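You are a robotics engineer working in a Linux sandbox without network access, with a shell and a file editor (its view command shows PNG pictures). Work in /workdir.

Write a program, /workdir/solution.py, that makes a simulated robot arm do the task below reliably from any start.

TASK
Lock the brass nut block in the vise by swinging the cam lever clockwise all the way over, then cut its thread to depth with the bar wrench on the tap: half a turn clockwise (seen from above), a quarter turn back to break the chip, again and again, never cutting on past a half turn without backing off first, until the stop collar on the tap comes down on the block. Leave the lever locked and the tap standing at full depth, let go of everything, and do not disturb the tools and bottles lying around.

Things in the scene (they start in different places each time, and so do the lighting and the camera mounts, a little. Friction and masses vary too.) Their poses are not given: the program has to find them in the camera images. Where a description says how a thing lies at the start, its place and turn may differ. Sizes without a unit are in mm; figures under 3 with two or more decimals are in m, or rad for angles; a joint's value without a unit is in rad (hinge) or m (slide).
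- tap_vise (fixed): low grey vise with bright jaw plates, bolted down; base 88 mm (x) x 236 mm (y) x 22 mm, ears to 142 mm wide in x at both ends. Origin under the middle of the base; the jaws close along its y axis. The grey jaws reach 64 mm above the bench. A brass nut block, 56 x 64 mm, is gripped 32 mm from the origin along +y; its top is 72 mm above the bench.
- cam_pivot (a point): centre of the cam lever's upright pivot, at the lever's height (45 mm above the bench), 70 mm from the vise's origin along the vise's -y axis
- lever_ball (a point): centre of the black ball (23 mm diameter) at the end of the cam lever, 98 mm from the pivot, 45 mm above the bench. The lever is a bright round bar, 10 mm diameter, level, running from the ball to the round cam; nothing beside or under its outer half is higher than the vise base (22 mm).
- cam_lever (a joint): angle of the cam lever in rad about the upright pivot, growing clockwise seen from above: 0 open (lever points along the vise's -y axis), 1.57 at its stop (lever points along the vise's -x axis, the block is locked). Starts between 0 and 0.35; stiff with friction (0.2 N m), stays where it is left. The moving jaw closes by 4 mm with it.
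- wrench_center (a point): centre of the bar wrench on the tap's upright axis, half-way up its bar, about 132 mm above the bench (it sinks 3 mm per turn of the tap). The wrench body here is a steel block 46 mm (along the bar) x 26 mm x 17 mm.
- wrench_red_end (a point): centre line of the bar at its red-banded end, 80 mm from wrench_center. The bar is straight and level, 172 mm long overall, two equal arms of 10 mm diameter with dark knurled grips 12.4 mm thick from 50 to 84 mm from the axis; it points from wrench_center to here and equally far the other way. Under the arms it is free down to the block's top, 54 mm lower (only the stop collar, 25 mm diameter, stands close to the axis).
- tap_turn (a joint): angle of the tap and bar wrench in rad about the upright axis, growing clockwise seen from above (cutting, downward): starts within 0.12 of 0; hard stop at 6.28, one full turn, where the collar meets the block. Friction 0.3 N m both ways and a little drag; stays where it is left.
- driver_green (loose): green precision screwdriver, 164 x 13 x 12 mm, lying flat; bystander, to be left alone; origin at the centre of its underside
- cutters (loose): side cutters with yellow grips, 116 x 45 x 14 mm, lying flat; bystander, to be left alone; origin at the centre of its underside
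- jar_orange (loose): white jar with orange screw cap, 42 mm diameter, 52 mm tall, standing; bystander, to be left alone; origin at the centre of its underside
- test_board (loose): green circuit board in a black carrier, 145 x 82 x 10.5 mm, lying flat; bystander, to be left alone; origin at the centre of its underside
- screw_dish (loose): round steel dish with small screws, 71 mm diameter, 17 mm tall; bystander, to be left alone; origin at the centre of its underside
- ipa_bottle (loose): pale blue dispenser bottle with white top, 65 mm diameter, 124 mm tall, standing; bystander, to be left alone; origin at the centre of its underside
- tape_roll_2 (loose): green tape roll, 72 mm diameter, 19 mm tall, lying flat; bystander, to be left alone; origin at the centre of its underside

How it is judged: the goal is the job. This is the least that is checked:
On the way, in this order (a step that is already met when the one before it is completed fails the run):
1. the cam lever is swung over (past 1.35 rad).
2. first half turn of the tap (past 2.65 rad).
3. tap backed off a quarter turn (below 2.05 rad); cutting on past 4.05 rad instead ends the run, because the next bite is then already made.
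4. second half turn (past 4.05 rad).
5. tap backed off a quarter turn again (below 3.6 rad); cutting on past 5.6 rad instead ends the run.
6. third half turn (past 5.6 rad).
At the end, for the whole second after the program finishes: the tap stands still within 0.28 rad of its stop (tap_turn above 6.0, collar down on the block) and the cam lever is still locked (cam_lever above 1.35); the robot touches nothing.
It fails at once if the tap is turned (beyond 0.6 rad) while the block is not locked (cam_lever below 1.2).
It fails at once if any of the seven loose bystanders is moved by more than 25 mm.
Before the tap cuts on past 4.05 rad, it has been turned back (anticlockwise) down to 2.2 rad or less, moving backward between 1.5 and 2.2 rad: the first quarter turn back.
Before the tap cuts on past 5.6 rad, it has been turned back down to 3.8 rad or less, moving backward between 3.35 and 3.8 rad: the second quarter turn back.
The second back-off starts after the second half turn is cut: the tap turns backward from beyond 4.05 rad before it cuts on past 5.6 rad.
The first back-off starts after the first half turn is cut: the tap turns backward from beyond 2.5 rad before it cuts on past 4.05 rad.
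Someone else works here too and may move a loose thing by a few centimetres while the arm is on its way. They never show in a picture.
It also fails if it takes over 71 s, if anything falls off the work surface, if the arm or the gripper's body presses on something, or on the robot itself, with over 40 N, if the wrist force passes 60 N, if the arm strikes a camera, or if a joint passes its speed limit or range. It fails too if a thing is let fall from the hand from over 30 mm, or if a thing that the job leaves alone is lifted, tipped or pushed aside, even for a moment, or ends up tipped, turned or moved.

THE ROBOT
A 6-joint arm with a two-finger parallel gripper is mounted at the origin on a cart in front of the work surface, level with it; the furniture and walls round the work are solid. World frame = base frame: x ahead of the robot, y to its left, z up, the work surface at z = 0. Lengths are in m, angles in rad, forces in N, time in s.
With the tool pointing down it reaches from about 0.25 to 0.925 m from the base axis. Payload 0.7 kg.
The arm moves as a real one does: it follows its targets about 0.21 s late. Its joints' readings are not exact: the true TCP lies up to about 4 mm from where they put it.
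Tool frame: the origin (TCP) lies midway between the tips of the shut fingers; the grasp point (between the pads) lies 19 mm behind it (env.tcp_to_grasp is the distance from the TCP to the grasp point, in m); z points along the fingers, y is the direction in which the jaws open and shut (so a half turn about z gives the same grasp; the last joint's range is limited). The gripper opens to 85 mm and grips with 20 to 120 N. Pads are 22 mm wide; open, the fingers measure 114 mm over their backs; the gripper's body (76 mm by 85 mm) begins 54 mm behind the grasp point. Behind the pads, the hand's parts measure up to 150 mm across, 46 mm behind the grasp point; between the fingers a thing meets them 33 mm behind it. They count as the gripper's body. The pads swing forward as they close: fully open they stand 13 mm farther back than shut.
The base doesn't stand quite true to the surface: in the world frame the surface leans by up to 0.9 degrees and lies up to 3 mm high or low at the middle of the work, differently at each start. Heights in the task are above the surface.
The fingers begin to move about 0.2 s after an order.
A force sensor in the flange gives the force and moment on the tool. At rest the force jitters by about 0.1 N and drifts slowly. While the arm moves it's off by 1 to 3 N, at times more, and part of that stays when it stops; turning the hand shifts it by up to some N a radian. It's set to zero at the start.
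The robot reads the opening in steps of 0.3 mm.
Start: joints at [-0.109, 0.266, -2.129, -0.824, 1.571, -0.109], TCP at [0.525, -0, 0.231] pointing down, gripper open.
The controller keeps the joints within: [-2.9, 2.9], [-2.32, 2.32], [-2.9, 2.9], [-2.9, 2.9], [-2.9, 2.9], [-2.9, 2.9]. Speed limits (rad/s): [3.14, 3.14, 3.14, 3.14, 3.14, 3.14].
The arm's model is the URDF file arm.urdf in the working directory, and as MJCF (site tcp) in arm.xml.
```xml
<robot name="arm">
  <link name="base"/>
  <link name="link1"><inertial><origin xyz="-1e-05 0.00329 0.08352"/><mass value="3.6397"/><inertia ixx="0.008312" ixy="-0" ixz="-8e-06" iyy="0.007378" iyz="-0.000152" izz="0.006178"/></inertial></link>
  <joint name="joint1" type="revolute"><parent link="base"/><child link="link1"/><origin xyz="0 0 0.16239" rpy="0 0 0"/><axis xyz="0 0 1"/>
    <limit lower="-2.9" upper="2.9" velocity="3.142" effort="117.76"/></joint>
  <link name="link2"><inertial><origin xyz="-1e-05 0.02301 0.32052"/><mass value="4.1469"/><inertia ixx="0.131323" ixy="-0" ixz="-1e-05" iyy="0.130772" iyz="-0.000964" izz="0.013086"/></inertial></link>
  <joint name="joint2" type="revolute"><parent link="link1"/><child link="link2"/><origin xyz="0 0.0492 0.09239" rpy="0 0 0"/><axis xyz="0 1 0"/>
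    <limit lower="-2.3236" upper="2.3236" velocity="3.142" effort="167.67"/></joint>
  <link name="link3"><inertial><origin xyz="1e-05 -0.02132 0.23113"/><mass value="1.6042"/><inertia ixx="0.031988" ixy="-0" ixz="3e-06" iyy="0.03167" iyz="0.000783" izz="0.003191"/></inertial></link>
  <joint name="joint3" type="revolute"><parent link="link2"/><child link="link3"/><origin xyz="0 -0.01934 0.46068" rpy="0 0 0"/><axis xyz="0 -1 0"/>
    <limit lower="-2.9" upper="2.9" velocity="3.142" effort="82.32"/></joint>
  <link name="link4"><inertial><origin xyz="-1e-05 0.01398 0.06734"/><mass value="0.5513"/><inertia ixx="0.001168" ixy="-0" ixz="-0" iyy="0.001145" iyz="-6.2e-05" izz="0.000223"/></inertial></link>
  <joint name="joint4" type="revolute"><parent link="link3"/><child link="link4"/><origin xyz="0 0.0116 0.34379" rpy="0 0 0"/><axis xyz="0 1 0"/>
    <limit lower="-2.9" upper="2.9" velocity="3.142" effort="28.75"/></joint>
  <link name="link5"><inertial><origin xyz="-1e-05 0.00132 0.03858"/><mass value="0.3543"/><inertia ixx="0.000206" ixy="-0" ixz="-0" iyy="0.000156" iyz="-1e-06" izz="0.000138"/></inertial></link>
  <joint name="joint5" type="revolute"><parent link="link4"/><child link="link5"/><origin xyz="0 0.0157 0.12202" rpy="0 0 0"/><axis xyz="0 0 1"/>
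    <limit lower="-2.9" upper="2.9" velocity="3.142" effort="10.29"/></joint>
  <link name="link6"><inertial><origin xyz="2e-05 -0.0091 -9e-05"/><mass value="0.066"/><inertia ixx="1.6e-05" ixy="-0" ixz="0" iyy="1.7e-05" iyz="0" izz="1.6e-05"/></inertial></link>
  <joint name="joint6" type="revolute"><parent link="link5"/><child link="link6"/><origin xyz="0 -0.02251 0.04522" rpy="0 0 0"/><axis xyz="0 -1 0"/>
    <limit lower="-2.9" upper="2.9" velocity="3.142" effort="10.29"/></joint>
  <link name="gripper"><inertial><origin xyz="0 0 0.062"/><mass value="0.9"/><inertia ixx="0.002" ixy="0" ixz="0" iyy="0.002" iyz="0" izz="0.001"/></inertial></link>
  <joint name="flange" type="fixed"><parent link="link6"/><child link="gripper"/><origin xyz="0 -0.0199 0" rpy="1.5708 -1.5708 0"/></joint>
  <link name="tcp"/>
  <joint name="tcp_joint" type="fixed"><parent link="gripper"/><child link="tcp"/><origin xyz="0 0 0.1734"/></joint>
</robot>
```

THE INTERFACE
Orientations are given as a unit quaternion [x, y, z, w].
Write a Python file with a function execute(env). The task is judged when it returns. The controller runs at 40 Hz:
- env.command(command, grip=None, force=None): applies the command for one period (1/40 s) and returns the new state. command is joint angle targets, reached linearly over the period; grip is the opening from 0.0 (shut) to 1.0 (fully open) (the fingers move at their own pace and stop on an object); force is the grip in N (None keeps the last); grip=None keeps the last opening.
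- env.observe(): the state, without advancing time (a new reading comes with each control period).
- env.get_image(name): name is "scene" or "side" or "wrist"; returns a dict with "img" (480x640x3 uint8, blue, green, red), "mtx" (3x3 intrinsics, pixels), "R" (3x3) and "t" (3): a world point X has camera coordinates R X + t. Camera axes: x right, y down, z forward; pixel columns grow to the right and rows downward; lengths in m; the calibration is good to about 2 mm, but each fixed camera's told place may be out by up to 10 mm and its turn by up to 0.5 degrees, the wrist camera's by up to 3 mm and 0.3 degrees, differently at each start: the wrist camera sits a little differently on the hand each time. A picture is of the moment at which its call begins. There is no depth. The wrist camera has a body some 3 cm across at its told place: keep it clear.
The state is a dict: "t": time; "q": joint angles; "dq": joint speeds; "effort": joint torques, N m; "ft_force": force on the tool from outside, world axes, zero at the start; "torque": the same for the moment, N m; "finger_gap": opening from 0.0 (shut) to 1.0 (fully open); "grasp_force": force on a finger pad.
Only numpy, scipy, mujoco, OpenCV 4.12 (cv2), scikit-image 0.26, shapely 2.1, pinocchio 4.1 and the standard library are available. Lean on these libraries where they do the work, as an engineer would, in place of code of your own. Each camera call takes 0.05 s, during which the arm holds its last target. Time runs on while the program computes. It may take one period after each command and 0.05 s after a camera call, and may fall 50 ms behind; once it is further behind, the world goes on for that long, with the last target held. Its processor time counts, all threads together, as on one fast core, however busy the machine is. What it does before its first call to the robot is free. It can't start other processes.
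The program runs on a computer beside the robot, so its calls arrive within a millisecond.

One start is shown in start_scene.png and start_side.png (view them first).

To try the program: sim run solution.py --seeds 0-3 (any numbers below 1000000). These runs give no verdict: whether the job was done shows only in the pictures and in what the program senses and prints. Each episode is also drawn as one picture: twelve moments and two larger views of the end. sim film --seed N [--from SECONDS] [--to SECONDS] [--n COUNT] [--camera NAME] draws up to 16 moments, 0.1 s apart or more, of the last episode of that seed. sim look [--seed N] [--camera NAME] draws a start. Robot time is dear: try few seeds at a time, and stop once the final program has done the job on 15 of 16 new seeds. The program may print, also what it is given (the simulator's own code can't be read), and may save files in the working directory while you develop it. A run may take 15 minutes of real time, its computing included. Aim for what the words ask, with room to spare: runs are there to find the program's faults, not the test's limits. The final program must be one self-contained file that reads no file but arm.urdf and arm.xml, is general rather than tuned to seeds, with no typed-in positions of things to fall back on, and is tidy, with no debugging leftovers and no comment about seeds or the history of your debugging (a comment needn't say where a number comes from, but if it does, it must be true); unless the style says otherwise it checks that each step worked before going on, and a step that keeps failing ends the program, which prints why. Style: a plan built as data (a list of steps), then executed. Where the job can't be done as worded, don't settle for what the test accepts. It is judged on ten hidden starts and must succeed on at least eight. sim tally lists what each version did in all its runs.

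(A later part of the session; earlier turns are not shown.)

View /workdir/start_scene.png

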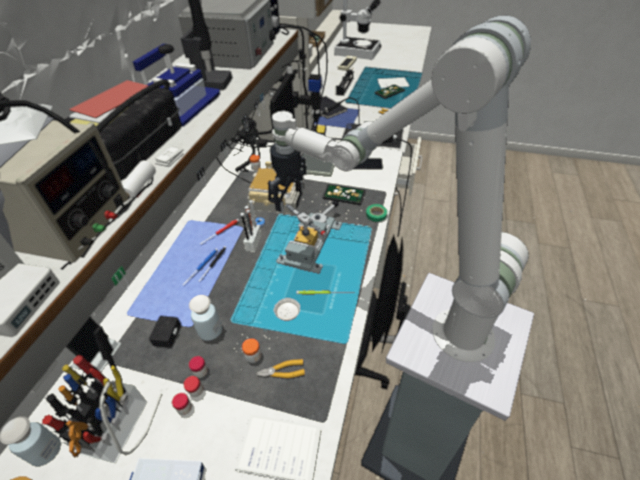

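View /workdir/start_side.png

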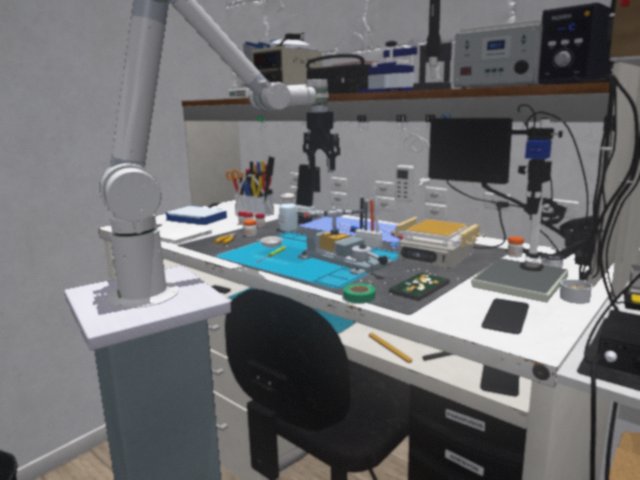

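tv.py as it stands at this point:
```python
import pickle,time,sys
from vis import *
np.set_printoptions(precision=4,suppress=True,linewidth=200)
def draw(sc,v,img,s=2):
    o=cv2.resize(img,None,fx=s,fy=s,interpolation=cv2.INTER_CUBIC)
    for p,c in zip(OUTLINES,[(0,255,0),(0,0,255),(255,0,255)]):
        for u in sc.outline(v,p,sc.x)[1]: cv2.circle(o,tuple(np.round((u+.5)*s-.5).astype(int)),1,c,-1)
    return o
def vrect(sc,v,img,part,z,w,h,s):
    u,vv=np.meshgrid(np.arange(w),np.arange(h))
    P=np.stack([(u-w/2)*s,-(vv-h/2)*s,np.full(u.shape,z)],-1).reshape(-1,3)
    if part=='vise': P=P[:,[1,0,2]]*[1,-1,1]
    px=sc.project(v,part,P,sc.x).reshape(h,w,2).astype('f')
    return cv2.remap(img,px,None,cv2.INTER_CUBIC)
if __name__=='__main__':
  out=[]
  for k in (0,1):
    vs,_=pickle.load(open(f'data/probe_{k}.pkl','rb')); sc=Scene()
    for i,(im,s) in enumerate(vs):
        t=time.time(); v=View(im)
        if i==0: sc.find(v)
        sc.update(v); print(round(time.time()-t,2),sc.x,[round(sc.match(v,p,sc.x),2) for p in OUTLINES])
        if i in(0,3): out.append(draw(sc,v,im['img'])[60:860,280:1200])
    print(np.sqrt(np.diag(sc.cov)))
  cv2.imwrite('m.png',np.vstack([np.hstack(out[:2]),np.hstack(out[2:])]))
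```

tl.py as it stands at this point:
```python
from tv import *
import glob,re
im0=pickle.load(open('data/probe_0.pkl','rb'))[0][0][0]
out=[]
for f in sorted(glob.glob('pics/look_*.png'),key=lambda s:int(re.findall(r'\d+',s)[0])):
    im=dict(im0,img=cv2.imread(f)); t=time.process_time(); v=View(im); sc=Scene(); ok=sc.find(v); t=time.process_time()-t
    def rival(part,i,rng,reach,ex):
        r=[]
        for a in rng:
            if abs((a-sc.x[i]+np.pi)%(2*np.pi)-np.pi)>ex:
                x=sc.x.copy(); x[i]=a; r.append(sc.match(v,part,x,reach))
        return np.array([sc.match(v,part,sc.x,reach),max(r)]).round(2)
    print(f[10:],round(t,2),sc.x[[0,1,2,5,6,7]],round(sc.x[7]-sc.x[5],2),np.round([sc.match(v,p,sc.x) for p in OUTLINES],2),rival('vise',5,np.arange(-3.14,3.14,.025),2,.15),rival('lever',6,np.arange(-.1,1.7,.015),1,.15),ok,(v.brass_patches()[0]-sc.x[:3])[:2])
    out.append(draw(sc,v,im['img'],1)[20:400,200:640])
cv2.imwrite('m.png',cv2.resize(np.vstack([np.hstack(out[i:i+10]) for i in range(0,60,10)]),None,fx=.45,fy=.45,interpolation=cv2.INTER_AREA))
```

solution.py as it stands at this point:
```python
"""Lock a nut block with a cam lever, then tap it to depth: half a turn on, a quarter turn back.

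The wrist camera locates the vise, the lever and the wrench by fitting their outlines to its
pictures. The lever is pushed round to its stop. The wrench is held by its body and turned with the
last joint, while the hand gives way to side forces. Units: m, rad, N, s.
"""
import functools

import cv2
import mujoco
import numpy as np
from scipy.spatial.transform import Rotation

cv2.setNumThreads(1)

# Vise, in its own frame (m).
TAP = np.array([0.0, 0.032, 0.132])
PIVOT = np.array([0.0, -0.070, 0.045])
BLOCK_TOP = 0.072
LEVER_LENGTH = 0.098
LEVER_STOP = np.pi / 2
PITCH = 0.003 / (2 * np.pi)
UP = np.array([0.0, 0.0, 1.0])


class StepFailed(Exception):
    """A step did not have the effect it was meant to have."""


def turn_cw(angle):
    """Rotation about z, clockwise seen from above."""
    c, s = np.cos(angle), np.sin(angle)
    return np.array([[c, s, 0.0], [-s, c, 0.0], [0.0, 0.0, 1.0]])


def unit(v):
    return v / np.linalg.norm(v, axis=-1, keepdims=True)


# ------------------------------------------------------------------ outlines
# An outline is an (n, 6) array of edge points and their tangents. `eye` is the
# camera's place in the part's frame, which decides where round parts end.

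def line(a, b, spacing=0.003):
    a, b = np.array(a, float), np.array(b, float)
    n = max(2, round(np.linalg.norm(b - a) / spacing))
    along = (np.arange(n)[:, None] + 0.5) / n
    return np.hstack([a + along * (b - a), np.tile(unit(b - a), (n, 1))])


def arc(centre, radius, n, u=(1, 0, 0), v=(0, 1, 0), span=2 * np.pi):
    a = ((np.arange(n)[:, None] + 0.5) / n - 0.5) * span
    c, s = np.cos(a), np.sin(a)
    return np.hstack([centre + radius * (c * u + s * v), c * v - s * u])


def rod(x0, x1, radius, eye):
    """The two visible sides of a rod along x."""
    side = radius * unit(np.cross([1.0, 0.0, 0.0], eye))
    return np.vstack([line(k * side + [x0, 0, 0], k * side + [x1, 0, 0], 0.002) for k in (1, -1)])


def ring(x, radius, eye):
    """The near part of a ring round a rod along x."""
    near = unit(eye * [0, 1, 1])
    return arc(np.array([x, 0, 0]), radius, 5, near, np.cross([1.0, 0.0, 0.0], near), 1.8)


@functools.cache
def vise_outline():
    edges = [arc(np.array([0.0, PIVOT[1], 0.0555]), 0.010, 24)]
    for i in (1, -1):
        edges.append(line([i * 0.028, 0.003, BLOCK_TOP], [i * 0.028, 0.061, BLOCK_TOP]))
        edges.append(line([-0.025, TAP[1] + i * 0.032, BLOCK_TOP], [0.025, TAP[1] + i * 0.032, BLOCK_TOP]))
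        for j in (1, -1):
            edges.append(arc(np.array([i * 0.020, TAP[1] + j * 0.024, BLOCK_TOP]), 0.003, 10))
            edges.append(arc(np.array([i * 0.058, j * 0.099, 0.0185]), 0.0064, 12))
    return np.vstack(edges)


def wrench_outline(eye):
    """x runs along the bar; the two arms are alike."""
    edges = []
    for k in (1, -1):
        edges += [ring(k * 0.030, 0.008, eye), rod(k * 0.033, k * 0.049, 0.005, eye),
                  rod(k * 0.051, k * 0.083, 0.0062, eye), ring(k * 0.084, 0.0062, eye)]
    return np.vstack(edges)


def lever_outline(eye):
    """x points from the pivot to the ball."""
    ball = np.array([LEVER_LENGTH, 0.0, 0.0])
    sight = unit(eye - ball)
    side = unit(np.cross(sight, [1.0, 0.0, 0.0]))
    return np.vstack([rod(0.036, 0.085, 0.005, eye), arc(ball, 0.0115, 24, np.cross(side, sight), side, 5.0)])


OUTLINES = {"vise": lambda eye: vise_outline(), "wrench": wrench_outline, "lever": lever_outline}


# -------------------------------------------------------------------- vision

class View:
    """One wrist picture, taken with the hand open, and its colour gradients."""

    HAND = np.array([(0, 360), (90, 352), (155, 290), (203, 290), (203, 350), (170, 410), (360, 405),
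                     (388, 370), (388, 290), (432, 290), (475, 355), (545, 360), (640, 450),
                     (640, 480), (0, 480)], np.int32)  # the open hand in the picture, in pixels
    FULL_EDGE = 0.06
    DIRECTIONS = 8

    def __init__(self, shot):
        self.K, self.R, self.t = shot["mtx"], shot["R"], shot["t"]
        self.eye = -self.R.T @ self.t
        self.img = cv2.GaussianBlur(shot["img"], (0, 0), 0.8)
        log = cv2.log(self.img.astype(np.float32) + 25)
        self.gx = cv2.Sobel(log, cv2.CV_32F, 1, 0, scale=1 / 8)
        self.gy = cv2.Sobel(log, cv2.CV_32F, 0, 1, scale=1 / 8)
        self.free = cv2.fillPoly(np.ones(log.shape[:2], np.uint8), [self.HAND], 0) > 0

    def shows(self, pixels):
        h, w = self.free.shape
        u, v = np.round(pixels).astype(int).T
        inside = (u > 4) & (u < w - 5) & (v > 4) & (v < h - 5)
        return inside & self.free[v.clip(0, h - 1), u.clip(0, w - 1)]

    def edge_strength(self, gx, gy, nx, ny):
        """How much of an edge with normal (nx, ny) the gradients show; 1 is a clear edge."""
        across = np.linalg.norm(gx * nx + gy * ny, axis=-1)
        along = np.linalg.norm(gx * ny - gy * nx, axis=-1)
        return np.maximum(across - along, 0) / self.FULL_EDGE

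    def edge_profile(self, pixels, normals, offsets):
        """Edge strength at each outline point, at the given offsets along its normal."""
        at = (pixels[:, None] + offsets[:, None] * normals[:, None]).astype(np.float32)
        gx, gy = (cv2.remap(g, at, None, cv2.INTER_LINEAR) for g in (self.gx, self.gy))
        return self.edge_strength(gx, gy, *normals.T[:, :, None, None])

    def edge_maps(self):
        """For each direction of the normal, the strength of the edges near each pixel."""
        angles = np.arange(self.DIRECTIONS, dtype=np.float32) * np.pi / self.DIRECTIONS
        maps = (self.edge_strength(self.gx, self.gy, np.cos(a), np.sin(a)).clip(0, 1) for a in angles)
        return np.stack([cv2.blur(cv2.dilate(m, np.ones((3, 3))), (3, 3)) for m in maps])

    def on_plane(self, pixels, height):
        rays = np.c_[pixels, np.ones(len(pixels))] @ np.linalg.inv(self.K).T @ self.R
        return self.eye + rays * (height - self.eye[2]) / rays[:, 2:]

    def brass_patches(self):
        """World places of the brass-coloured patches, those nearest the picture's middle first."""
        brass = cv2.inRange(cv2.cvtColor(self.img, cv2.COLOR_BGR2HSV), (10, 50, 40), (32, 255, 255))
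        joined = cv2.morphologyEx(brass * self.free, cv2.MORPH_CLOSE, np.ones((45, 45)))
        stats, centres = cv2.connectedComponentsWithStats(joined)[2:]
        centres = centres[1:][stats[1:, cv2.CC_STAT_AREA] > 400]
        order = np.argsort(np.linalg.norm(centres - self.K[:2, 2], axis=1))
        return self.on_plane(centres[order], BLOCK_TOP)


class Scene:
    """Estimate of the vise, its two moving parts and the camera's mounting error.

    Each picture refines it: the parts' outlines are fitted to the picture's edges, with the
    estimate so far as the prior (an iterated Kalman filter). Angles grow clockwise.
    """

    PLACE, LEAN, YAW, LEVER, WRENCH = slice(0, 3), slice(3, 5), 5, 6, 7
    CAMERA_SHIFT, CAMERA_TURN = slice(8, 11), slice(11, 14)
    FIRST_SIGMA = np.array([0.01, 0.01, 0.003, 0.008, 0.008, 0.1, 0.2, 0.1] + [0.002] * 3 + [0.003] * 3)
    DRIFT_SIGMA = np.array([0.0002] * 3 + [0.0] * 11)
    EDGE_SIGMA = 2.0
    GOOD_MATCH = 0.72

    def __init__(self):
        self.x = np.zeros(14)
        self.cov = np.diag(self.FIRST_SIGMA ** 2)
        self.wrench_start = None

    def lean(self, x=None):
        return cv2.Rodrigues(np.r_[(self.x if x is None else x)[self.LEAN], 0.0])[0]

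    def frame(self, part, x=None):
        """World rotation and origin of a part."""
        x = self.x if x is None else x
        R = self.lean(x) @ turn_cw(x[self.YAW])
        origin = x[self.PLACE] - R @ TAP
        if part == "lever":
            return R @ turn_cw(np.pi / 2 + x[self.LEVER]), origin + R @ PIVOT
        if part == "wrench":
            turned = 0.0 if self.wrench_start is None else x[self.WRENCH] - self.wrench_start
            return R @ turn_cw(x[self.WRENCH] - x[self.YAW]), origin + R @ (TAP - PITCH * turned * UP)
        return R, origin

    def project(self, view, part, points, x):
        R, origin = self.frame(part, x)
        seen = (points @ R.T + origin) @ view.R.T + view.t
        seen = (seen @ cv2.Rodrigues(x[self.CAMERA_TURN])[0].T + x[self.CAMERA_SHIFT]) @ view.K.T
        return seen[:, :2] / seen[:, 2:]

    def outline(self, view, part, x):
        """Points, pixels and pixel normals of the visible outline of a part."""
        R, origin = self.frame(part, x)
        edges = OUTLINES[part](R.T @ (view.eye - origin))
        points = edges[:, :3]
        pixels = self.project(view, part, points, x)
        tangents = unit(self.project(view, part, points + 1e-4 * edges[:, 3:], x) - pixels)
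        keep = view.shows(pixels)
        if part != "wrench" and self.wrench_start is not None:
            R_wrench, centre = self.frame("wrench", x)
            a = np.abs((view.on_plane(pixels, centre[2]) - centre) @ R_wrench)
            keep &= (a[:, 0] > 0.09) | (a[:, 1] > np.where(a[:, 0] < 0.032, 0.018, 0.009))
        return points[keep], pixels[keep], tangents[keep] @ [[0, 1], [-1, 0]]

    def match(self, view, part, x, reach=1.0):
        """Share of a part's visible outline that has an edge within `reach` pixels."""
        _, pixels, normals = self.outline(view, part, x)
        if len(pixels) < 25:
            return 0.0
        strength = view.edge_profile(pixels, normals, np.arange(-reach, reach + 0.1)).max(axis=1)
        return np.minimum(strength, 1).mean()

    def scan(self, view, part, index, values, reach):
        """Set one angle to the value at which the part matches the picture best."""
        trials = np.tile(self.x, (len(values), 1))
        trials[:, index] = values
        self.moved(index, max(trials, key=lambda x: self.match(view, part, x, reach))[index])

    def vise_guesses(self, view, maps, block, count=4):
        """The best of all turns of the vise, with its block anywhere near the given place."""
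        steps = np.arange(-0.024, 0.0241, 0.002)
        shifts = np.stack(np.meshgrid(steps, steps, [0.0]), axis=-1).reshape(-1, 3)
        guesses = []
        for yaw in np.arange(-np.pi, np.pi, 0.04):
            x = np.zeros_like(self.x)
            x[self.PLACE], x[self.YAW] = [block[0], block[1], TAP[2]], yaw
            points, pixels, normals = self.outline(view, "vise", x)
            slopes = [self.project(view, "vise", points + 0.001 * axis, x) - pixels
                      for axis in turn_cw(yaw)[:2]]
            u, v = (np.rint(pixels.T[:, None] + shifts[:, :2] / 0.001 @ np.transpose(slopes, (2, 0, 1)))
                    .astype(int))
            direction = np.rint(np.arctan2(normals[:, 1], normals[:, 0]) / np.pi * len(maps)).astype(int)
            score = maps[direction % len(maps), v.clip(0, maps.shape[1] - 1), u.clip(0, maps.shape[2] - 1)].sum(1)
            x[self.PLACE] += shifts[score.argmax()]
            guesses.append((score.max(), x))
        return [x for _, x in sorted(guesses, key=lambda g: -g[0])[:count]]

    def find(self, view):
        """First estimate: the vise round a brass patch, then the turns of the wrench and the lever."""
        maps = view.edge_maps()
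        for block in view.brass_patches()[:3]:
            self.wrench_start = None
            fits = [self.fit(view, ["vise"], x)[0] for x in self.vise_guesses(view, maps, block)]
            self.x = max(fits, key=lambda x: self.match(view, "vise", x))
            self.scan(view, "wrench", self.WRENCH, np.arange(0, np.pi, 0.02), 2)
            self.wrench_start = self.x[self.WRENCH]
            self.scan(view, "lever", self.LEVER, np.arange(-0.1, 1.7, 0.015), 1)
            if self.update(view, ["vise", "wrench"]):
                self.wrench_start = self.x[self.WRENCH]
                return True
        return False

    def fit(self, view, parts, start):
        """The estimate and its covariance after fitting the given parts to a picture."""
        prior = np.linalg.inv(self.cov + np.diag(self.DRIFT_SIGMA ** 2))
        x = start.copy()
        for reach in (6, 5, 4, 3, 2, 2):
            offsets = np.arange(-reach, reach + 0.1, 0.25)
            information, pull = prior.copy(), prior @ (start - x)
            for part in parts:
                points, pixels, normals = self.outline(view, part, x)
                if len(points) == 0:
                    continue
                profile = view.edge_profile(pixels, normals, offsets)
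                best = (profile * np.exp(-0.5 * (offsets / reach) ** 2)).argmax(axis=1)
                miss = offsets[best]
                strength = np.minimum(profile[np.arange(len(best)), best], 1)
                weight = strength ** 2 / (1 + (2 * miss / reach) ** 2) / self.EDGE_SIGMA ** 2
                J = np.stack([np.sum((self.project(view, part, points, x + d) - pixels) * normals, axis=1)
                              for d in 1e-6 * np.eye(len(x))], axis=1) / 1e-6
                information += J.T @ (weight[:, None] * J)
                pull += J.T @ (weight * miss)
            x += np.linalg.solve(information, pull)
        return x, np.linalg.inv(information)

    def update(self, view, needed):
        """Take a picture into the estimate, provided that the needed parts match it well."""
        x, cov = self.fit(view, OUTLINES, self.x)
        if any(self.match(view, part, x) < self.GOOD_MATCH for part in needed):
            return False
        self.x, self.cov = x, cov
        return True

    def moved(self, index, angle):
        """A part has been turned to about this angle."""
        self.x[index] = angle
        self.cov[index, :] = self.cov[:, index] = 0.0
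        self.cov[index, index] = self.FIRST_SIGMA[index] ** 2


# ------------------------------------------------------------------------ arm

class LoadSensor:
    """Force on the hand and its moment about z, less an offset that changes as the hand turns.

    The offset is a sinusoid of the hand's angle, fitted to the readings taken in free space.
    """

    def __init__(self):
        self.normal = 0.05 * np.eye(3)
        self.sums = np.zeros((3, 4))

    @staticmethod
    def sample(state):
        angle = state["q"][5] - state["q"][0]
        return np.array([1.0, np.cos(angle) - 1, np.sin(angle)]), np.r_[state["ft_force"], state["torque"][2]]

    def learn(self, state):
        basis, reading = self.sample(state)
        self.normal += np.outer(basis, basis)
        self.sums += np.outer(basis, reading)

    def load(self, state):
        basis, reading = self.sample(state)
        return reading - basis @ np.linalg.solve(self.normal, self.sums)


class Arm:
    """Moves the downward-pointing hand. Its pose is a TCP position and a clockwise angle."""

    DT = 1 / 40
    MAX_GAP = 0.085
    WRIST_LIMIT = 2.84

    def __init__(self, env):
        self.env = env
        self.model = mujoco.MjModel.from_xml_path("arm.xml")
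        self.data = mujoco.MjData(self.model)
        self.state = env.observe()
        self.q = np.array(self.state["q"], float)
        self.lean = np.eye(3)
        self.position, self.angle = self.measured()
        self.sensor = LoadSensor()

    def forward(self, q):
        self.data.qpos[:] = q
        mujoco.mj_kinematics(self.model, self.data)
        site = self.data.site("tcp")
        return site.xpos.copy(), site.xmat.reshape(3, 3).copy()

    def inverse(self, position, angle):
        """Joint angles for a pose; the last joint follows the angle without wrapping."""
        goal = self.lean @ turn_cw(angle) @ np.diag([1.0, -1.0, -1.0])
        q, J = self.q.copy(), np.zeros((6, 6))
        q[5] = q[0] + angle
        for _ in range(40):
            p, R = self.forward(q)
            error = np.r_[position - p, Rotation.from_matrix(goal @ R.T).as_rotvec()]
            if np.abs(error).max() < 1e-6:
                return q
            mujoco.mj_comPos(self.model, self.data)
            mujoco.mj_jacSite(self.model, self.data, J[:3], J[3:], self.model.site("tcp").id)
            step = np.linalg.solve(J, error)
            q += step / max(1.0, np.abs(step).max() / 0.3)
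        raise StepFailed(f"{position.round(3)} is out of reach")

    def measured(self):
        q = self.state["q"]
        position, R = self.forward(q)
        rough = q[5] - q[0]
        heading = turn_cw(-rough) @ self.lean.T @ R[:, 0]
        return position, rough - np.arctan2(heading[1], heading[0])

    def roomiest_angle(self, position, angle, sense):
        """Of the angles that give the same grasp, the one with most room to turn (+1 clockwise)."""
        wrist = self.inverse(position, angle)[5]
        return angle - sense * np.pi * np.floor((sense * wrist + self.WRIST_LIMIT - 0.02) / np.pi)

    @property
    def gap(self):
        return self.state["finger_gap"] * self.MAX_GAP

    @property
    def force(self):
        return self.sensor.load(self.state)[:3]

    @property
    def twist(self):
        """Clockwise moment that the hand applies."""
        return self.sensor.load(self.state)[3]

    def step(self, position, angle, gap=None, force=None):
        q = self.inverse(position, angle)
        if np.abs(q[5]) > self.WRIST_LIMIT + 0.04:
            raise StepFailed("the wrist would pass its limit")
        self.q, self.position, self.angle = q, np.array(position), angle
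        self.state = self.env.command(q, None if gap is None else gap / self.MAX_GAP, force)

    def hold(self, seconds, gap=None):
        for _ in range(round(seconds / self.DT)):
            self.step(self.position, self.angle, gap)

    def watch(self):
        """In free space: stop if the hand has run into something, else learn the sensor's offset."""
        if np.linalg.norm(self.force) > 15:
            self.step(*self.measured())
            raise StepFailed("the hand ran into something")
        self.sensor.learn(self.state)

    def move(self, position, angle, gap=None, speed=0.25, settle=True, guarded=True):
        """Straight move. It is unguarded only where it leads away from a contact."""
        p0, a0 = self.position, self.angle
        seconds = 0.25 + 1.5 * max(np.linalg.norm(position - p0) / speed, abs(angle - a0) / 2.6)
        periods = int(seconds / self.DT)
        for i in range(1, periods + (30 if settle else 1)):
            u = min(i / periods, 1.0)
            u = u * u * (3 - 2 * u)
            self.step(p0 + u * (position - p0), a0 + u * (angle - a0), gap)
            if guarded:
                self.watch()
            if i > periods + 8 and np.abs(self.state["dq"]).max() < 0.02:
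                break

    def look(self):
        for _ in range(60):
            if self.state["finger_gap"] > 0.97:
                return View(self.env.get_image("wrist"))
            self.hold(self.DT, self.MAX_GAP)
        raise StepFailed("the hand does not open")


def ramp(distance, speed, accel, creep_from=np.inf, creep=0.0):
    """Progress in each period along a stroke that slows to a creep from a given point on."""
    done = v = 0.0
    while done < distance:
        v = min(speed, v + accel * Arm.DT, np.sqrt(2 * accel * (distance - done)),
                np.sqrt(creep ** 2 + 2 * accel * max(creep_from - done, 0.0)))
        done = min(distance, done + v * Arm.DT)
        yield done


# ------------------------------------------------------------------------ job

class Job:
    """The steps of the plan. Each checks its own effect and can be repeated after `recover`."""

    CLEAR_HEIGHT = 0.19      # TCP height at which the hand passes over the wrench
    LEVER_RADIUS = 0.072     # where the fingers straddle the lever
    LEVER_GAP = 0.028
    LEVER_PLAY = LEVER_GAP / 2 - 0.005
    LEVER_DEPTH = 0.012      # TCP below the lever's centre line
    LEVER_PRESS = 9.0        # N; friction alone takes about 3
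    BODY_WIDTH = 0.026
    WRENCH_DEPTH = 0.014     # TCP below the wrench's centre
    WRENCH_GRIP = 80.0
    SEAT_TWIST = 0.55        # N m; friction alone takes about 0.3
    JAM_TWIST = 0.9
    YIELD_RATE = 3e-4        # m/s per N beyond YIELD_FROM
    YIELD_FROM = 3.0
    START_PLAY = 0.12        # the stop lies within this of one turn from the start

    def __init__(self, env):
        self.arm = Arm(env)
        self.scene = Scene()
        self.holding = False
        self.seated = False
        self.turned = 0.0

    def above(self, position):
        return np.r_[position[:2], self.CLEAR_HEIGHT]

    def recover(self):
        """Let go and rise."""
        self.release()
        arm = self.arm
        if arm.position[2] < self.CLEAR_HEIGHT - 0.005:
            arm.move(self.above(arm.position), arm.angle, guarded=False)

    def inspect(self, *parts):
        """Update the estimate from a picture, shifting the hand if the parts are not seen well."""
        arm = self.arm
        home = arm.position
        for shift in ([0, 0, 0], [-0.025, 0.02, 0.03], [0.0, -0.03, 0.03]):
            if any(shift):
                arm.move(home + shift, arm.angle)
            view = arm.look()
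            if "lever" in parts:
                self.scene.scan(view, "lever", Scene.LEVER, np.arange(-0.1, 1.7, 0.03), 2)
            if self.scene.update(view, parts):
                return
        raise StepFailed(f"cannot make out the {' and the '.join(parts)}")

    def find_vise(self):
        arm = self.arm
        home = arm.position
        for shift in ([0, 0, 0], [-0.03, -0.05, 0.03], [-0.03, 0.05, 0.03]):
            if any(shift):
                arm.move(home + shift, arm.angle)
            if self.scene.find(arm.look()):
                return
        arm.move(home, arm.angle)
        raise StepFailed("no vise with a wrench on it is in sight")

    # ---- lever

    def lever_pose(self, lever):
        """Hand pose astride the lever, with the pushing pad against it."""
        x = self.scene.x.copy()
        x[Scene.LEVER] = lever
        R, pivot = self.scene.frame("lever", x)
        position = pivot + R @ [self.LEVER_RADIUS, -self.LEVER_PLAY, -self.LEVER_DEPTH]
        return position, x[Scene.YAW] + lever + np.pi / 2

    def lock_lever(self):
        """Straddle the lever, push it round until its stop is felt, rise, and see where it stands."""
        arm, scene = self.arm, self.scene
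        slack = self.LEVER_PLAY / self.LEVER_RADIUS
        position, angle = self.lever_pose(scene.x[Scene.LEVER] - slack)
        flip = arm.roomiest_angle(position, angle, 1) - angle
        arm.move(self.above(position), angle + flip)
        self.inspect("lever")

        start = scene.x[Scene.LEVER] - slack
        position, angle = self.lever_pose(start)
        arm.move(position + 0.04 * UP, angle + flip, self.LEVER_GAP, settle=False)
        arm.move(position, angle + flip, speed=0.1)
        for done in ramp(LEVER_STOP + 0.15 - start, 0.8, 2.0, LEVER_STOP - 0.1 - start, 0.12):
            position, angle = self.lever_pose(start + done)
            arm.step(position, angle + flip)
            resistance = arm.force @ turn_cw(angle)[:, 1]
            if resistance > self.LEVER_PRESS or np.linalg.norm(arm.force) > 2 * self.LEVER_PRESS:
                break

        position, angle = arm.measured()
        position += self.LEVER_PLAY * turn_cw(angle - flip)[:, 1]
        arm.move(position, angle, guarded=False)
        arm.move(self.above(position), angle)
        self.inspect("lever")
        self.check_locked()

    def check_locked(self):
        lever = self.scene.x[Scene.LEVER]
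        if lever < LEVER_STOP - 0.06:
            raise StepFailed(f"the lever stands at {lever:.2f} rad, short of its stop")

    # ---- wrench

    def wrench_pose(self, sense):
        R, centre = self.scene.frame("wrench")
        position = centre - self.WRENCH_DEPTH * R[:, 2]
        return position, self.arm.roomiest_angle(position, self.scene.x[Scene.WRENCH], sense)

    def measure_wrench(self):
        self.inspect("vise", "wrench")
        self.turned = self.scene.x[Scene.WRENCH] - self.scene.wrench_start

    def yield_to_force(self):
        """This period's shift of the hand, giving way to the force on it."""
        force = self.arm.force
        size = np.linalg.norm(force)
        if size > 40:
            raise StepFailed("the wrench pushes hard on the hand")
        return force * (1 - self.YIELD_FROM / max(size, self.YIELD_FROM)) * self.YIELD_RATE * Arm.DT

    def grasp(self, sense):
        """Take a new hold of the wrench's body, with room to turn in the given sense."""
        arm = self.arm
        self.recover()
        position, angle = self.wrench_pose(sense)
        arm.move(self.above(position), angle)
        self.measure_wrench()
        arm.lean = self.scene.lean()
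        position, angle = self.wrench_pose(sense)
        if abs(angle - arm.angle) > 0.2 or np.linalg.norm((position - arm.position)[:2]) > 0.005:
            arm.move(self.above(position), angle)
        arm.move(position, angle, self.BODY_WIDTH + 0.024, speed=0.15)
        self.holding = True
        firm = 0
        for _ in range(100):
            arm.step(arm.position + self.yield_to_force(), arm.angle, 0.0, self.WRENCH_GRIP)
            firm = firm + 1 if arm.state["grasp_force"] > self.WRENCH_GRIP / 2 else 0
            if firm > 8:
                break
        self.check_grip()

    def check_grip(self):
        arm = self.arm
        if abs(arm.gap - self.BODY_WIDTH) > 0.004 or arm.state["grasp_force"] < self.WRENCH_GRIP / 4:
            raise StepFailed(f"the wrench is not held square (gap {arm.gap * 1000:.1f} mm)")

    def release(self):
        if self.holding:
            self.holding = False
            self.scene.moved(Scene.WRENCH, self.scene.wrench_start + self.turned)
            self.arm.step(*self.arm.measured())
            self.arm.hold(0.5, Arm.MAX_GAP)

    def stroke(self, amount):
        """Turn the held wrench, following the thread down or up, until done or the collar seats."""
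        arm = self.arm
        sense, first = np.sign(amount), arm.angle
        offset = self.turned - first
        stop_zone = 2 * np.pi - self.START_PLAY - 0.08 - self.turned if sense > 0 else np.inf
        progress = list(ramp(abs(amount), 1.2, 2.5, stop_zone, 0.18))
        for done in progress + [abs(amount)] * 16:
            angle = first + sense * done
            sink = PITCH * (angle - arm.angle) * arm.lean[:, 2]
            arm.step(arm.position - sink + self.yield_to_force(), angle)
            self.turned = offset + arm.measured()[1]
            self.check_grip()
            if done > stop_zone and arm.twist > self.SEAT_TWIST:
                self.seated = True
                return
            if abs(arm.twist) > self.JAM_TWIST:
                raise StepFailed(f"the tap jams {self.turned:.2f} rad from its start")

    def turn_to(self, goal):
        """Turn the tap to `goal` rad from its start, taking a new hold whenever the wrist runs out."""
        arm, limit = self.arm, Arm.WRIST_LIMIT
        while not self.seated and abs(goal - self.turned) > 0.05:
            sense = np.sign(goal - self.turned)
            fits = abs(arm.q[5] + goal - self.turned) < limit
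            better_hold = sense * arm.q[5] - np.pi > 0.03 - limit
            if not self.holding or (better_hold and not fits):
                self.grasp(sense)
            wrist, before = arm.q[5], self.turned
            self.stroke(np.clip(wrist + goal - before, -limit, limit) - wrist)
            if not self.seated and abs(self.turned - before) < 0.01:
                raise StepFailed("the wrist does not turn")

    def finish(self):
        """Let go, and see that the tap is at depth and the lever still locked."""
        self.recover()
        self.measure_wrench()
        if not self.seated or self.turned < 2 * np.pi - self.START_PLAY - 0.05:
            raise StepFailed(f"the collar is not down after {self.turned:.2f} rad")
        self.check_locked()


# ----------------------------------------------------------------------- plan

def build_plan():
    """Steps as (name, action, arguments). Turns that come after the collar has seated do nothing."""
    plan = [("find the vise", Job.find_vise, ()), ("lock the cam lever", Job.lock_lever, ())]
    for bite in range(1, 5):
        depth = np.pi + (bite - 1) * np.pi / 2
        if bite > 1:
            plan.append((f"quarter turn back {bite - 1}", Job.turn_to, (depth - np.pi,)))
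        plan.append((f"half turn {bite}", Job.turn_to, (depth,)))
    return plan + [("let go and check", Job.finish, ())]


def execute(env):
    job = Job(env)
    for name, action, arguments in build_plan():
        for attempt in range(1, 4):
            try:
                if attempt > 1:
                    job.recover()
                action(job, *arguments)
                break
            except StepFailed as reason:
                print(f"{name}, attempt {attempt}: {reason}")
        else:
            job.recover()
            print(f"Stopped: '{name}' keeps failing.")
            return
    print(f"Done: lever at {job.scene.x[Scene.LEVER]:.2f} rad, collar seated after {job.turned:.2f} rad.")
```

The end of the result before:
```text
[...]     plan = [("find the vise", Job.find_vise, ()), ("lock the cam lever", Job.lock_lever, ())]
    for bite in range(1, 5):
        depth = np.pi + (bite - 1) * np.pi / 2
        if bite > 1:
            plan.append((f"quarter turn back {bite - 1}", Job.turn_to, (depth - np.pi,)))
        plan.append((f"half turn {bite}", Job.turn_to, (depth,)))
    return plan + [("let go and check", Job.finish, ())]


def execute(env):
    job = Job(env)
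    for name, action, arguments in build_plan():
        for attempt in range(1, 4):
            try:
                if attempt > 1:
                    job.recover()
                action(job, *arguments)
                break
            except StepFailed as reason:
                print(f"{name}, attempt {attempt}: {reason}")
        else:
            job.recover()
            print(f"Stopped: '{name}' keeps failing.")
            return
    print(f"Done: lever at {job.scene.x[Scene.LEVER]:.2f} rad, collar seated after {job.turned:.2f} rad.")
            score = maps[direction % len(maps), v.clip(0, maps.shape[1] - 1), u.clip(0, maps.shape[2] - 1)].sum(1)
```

```bash
cd /workdir; python3 - <<'E'
s=open('solution.py').read()
def rep(a,b):
    global s
    assert a in s,a
    s=s.replace(a,b)
rep('''            slopes = [self.project(view, "vise", points + 0.001 * axis, x) - pixels
                      for axis in turn_cw(yaw)[:2]]
            u, v = (np.rint(pixels.T[:, None] + shifts[:, :2] / 0.001 @ np.transpose(slopes, (2, 0, 1)))
                    .astype(int))
''','''            slopes = np.array([self.project(view, "vise", points + 0.001 * axis, x) - pixels
                               for axis in turn_cw(yaw)[:2]]) / 0.001
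            u, v = np.rint(pixels.T[:, None] + shifts[:, :2] @ slopes.transpose(2, 0, 1)).astype(int)
''')
rep("            score = maps[direction % len(maps), v.clip(0, maps.shape[1] - 1), u.clip(0, maps.shape[2] - 1)].sum(1)\n","            score = maps[direction % count, v.clip(0, height - 1), u.clip(0, width - 1)].sum(axis=1)\n")
rep("np.pi * len(maps))","np.pi * count)")
rep("block, count=4):","block):")
rep("        steps = np.arange(-0.024","        count, height, width = maps.shape\n        steps = np.arange(-0.024")
rep("-g[0])[:count]]","-g[0])[:4]]")
rep('"""The best of all turns','"""The four best of all turns')
rep("def vise_outline():\n",'def vise_outline():\n    """The washer on the cam\'s pivot, the block\'s top with its four holes, and the four bolt heads."""\n')
rep('''        if part != "wrench" and self.wrench_start is not None:
''','''        if part != "wrench" and self.wrench_start is not None:  # leave out what the wrench hides
''')
rep("    PLACE, LEAN, YAW,","    # PLACE is the wrench's centre at the start; WRENCH is the bar's heading in the world.\n    PLACE, LEAN, YAW,")
rep("    EDGE_SIGMA = 2.0\n","    EDGE_SIGMA = 2.0  # pixels\n")
rep("        self.turned = 0.0\n","        self.turned = 0.0  # the tap's turn since the start\n")
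rep("        for done in progress + [abs(amount)] * 16:\n","        for done in progress + [abs(amount)] * 16:  # the extra periods let the arm catch up\n")
open('solution.py','w').write(s)
E
python3 - <<'E'
import re
t=open('/workdir/tl.py').read().replace("from tv import *","from tv import *\nfrom solution import View,Scene,OUTLINES")
open('/workdir/tl.py','w').write(t)
E
python3 tl.py | grep -c True; sim run solution.py --seeds 1000-1003
```

```text
60
seed 1000: ran (44.99 s, 1.04 s of it while the program computed)
  peaks (forces smoothed over 0.04 s; joint_speed as a share of its limit): {'wrist_N': 24.55, 'joint_speed': 0.7}
  printed:
    Done: lever at 1.57 rad, collar seated after 6.28 rad.
seed 1001: ran (52.73 s, 1.16 s of it while the program computed)
  peaks (forces smoothed over 0.04 s; joint_speed as a share of its limit): {'wrist_N': 19.62, 'joint_speed': 0.7}
  printed:
    Done: lever at 1.57 rad, collar seated after 6.38 rad.
seed 1002: ran (51.66 s, 0.86 s of it while the program computed)
  peaks (forces smoothed over 0.04 s; joint_speed as a share of its limit): {'wrist_N': 16.33, 'joint_speed': 0.71}
  printed:
    Done: lever at 1.57 rad, collar seated after 6.32 rad.
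seed 1003: ran (47.12 s, 1.84 s of it while the program computed)
  peaks (forces smoothed over 0.04 s; joint_speed as a share of its limit): {'wrist_N': 16.02, 'joint_speed': 0.7}
  printed:
    Done: lever at 1.57 rad, collar seated after 6.22 rad.
seed 1000 drawn, picture: /workdir/pics/film_13_1000.png
seed 1001 drawn, picture: /workdir/pics/film_13_1001.png
seed 1002 drawn, picture: /workdir/pics/film_13_1002.png
seed 1003 drawn, picture: /workdir/pics/film_13_1003.png
4 run
```

```bash
cd /workdir; sim tally; sim run solution.py --seeds 1004-1007
```

View /workdir/pics/film_13_1000.png

```text
version 1, probe.py: 2 runs, on seeds 2-3; peak wrist force 1 N, highest fall 0 mm, largest shift of a thing to be left alone 0 mm
version 2, dev.py: 1 runs, on seeds 2; peak wrist force 28 N, highest fall 0 mm, largest shift of a thing to be left alone 0 mm
version 3, dev.py: 2 runs, on seeds 14,58; peak wrist force 17 N, highest fall 0 mm, largest shift of a thing to be left alone 0 mm
version 4, dev.py: 3 runs, on seeds 30,49,58; peak wrist force 20 N, highest fall 0 mm, largest shift of a thing to be left alone 0 mm
version 5, dev.py: 1 runs, on seeds 19; peak wrist force 18 N, highest fall 0 mm, largest shift of a thing to be left alone 0 mm
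version 6, solution.py as it stands: 4 runs, on seeds 1000-1003; peak wrist force 25 N, highest fall 0 mm, largest shift of a thing to be left alone 0 mm
seed 1004: ran (47.58 s, 1.91 s of it while the program computed)
  peaks (forces smoothed over 0.04 s; joint_speed as a share of its limit): {'wrist_N': 17.3, 'joint_speed': 0.7}
  printed:
    Done: lever at 1.57 rad, collar seated after 6.26 rad.
seed 1005: ran (45.83 s, 1.83 s of it while the program computed)
  peaks (forces smoothed over 0.04 s; joint_speed as a share of its limit): {'wrist_N': 23.24, 'joint_speed': 0.7}
  printed:
    Done: lever at 1.57 rad, collar seated after 6.31 rad.
seed 1006: ran (40.41 s, 2.16 s of it while the program computed)
  peaks (forces smoothed over 0.04 s; joint_speed as a share of its limit): {'wrist_N': 20.59, 'joint_speed': 0.7}
  printed:
    Done: lever at 1.57 rad, collar seated after 6.21 rad.
seed 1007: ran (48.52 s, 2.97 s of it while the program computed)
  peaks (forces smoothed over 0.04 s; joint_speed as a share of its limit): {'wrist_N': 15.02, 'joint_speed': 0.72}
  printed:
    Done: lever at 1.57 rad, collar seated after 6.26 rad.
seed 1004 drawn, picture: /workdir/pics/film_17_1004.png
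seed 1005 drawn, picture: /workdir/pics/film_17_1005.png
seed 1006 drawn, picture: /workdir/pics/film_17_1006.png
seed 1007 drawn, picture: /workdir/pics/film_17_1007.png
4 run
```

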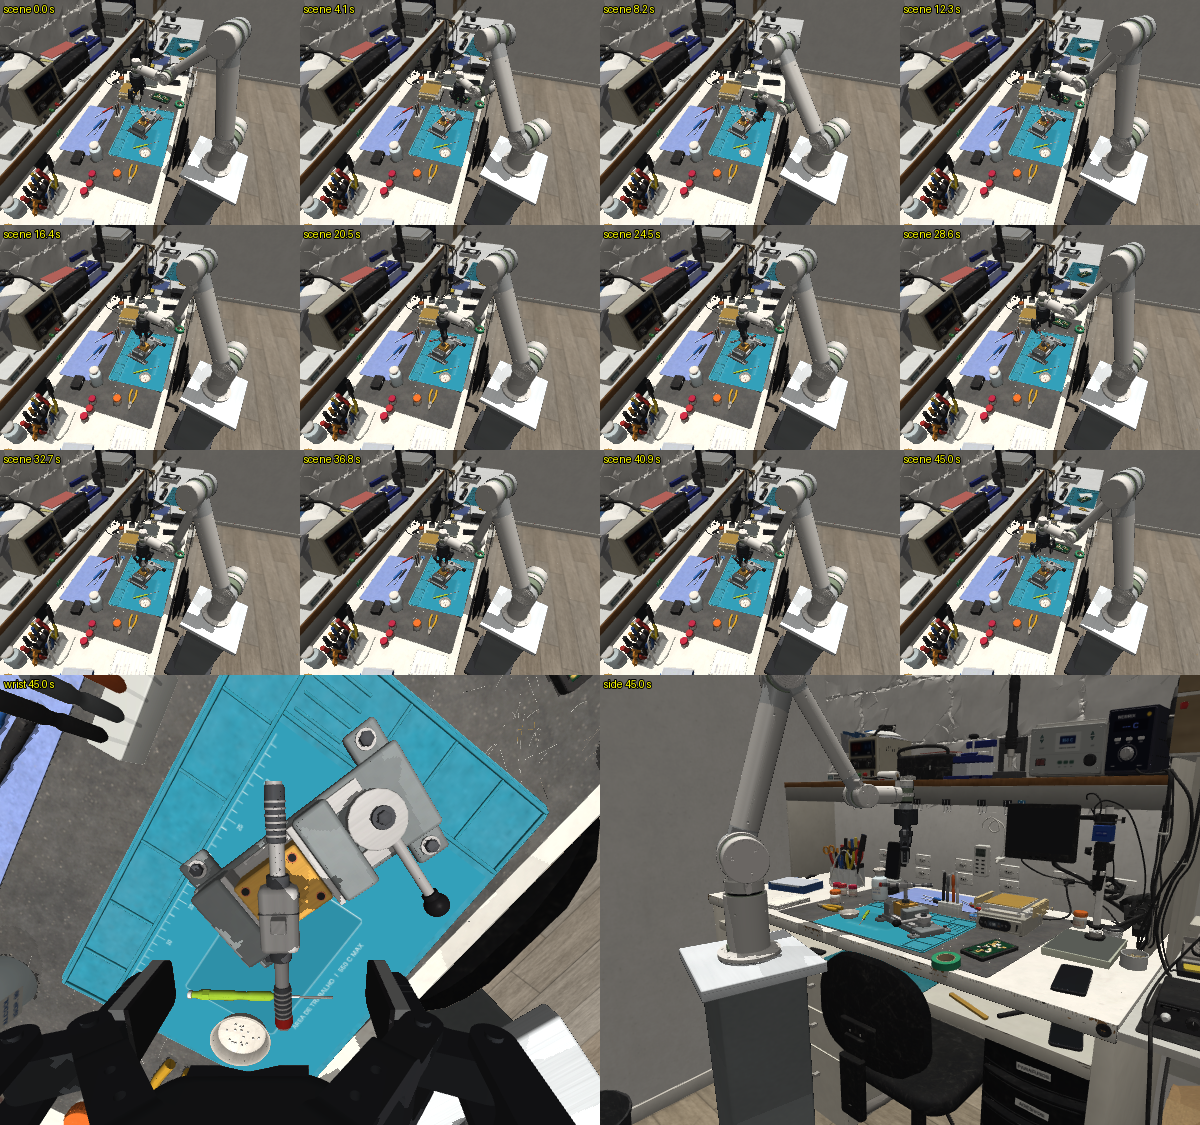

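```bash
cd /workdir; sim run solution.py --seeds 1008-1011; sim run solution.py --seeds 1012-1015; sim tally | tail -1; python3 -c "
import cv2,glob,numpy as np
im=[cv2.resize(cv2.imread(glob.glob(f'pics/film_*_{s}.png')[0])[675:,:600],(480,360),interpolation=cv2.INTER_AREA) for s in range(1000,1016)]
cv2.imwrite('m.png',np.vstack([np.hstack(im[i:i+4]) for i in range(0,16,4)]))"
```

View /workdir/m.png

```text
seed 1008: ran (46.24 s, 1.62 s of it while the program computed)
  peaks (forces smoothed over 0.04 s; joint_speed as a share of its limit): {'wrist_N': 15.78, 'joint_speed': 0.7}
  printed:
    Done: lever at 1.57 rad, collar seated after 6.17 rad.
seed 1009: ran (39.43 s, 1.36 s of it while the program computed)
  peaks (forces smoothed over 0.04 s; joint_speed as a share of its limit): {'wrist_N': 24.33, 'joint_speed': 0.7}
  printed:
    Done: lever at 1.57 rad, collar seated after 6.21 rad.
seed 1010: ran (46.16 s, 1.16 s of it while the program computed)
  peaks (forces smoothed over 0.04 s; joint_speed as a share of its limit): {'wrist_N': 16.89, 'joint_speed': 0.71}
  printed:
    Done: lever at 1.57 rad, collar seated after 6.20 rad.
seed 1011: ran (45.45 s, 0.88 s of it while the program computed)
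  peaks (forces smoothed over 0.04 s; joint_speed as a share of its limit): {'wrist_N': 24.05, 'joint_speed': 0.7}
  printed:
    Done: lever at 1.57 rad, collar seated after 6.38 rad.
seed 1008 drawn, picture: /workdir/pics/film_21_1008.png
seed 1009 drawn, picture: /workdir/pics/film_21_1009.png
seed 1010 drawn, picture: /workdir/pics/film_21_1010.png
seed 1011 drawn, picture: /workdir/pics/film_21_1011.png
4 run
seed 1012: ran (51.44 s, 0.82 s of it while the program computed)
  peaks (forces smoothed over 0.04 s; joint_speed as a share of its limit): {'wrist_N': 16.67, 'joint_speed': 0.72}
  printed:
    Done: lever at 1.57 rad, collar seated after 6.28 rad.
seed 1013: ran (38.88 s, 0.65 s of it while the program computed)
  peaks (forces smoothed over 0.04 s; joint_speed as a share of its limit): {'wrist_N': 21.16, 'joint_speed': 0.7}
  printed:
    Done: lever at 1.57 rad, collar seated after 6.21 rad.
seed 1014: ran (51.81 s, 0.81 s of it while the program computed)
  peaks (forces smoothed over 0.04 s; joint_speed as a share of its limit): {'wrist_N': 17.44, 'joint_speed': 0.73}
  printed:
    Done: lever at 1.57 rad, collar seated after 6.28 rad.
seed 1015: ran (52.23 s, 0.75 s of it while the program computed)
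  peaks (forces smoothed over 0.04 s; joint_speed as a share of its limit): {'wrist_N': 16.72, 'joint_speed': 0.7}
  printed:
    Done: lever at 1.57 rad, collar seated after 6.39 rad.
seed 1012 drawn, picture: /workdir/pics/film_25_1012.png
seed 1013 drawn, picture: /workdir/pics/film_25_1013.png
seed 1014 drawn, picture: /workdir/pics/film_25_1014.png
seed 1015 drawn, picture: /workdir/pics/film_25_1015.png
4 run
version 6, solution.py as it stands: 16 runs, on seeds 1000-1015; peak wrist force 25 N, highest fall 0 mm, largest shift of a thing to be left alone 0 mm
```

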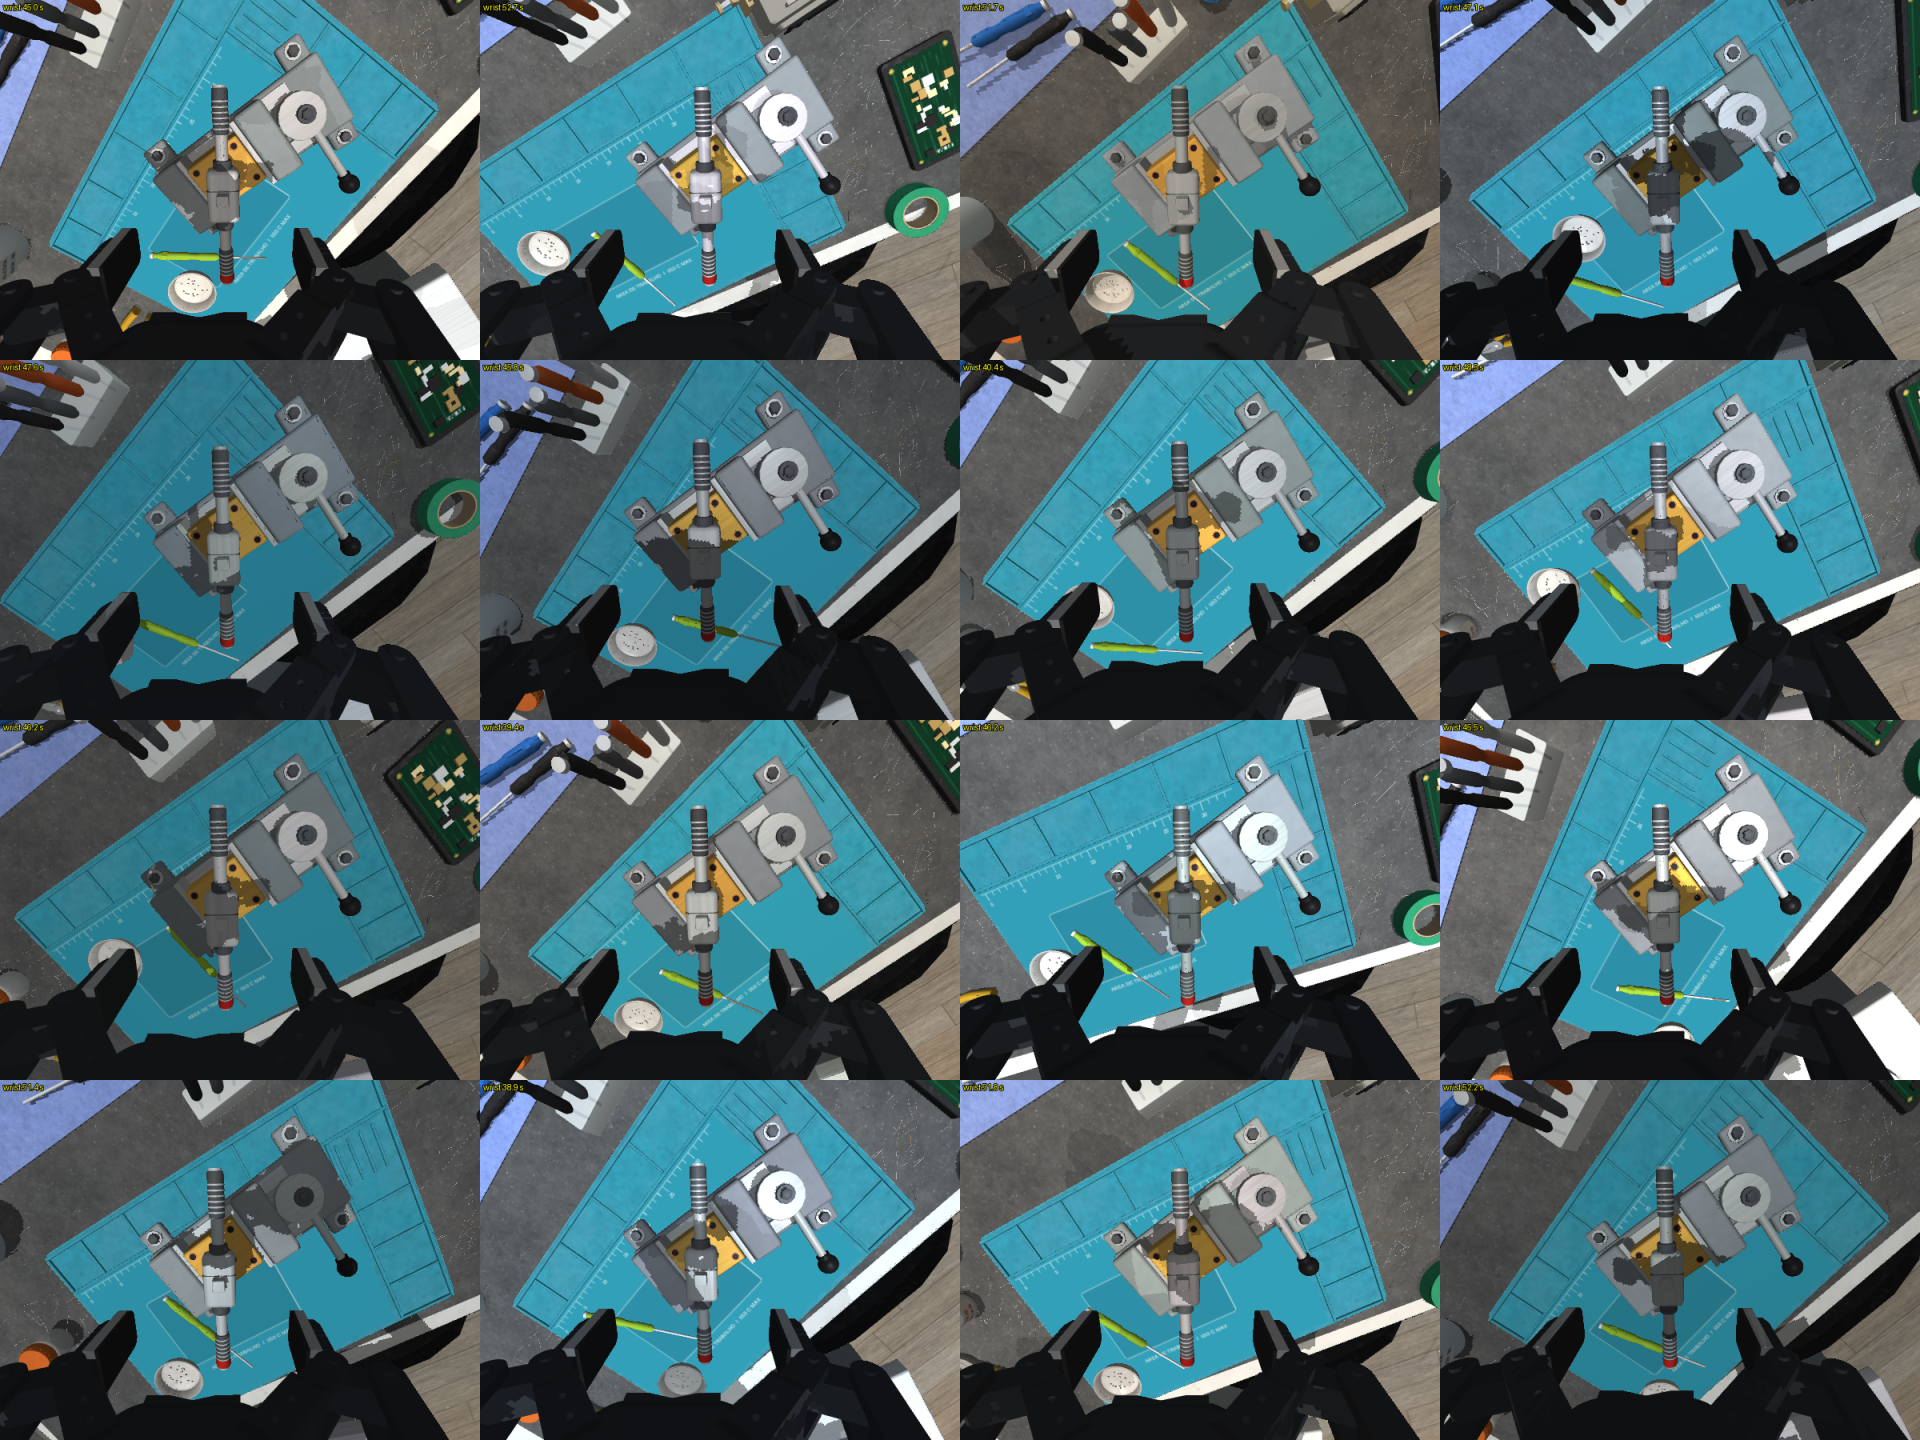

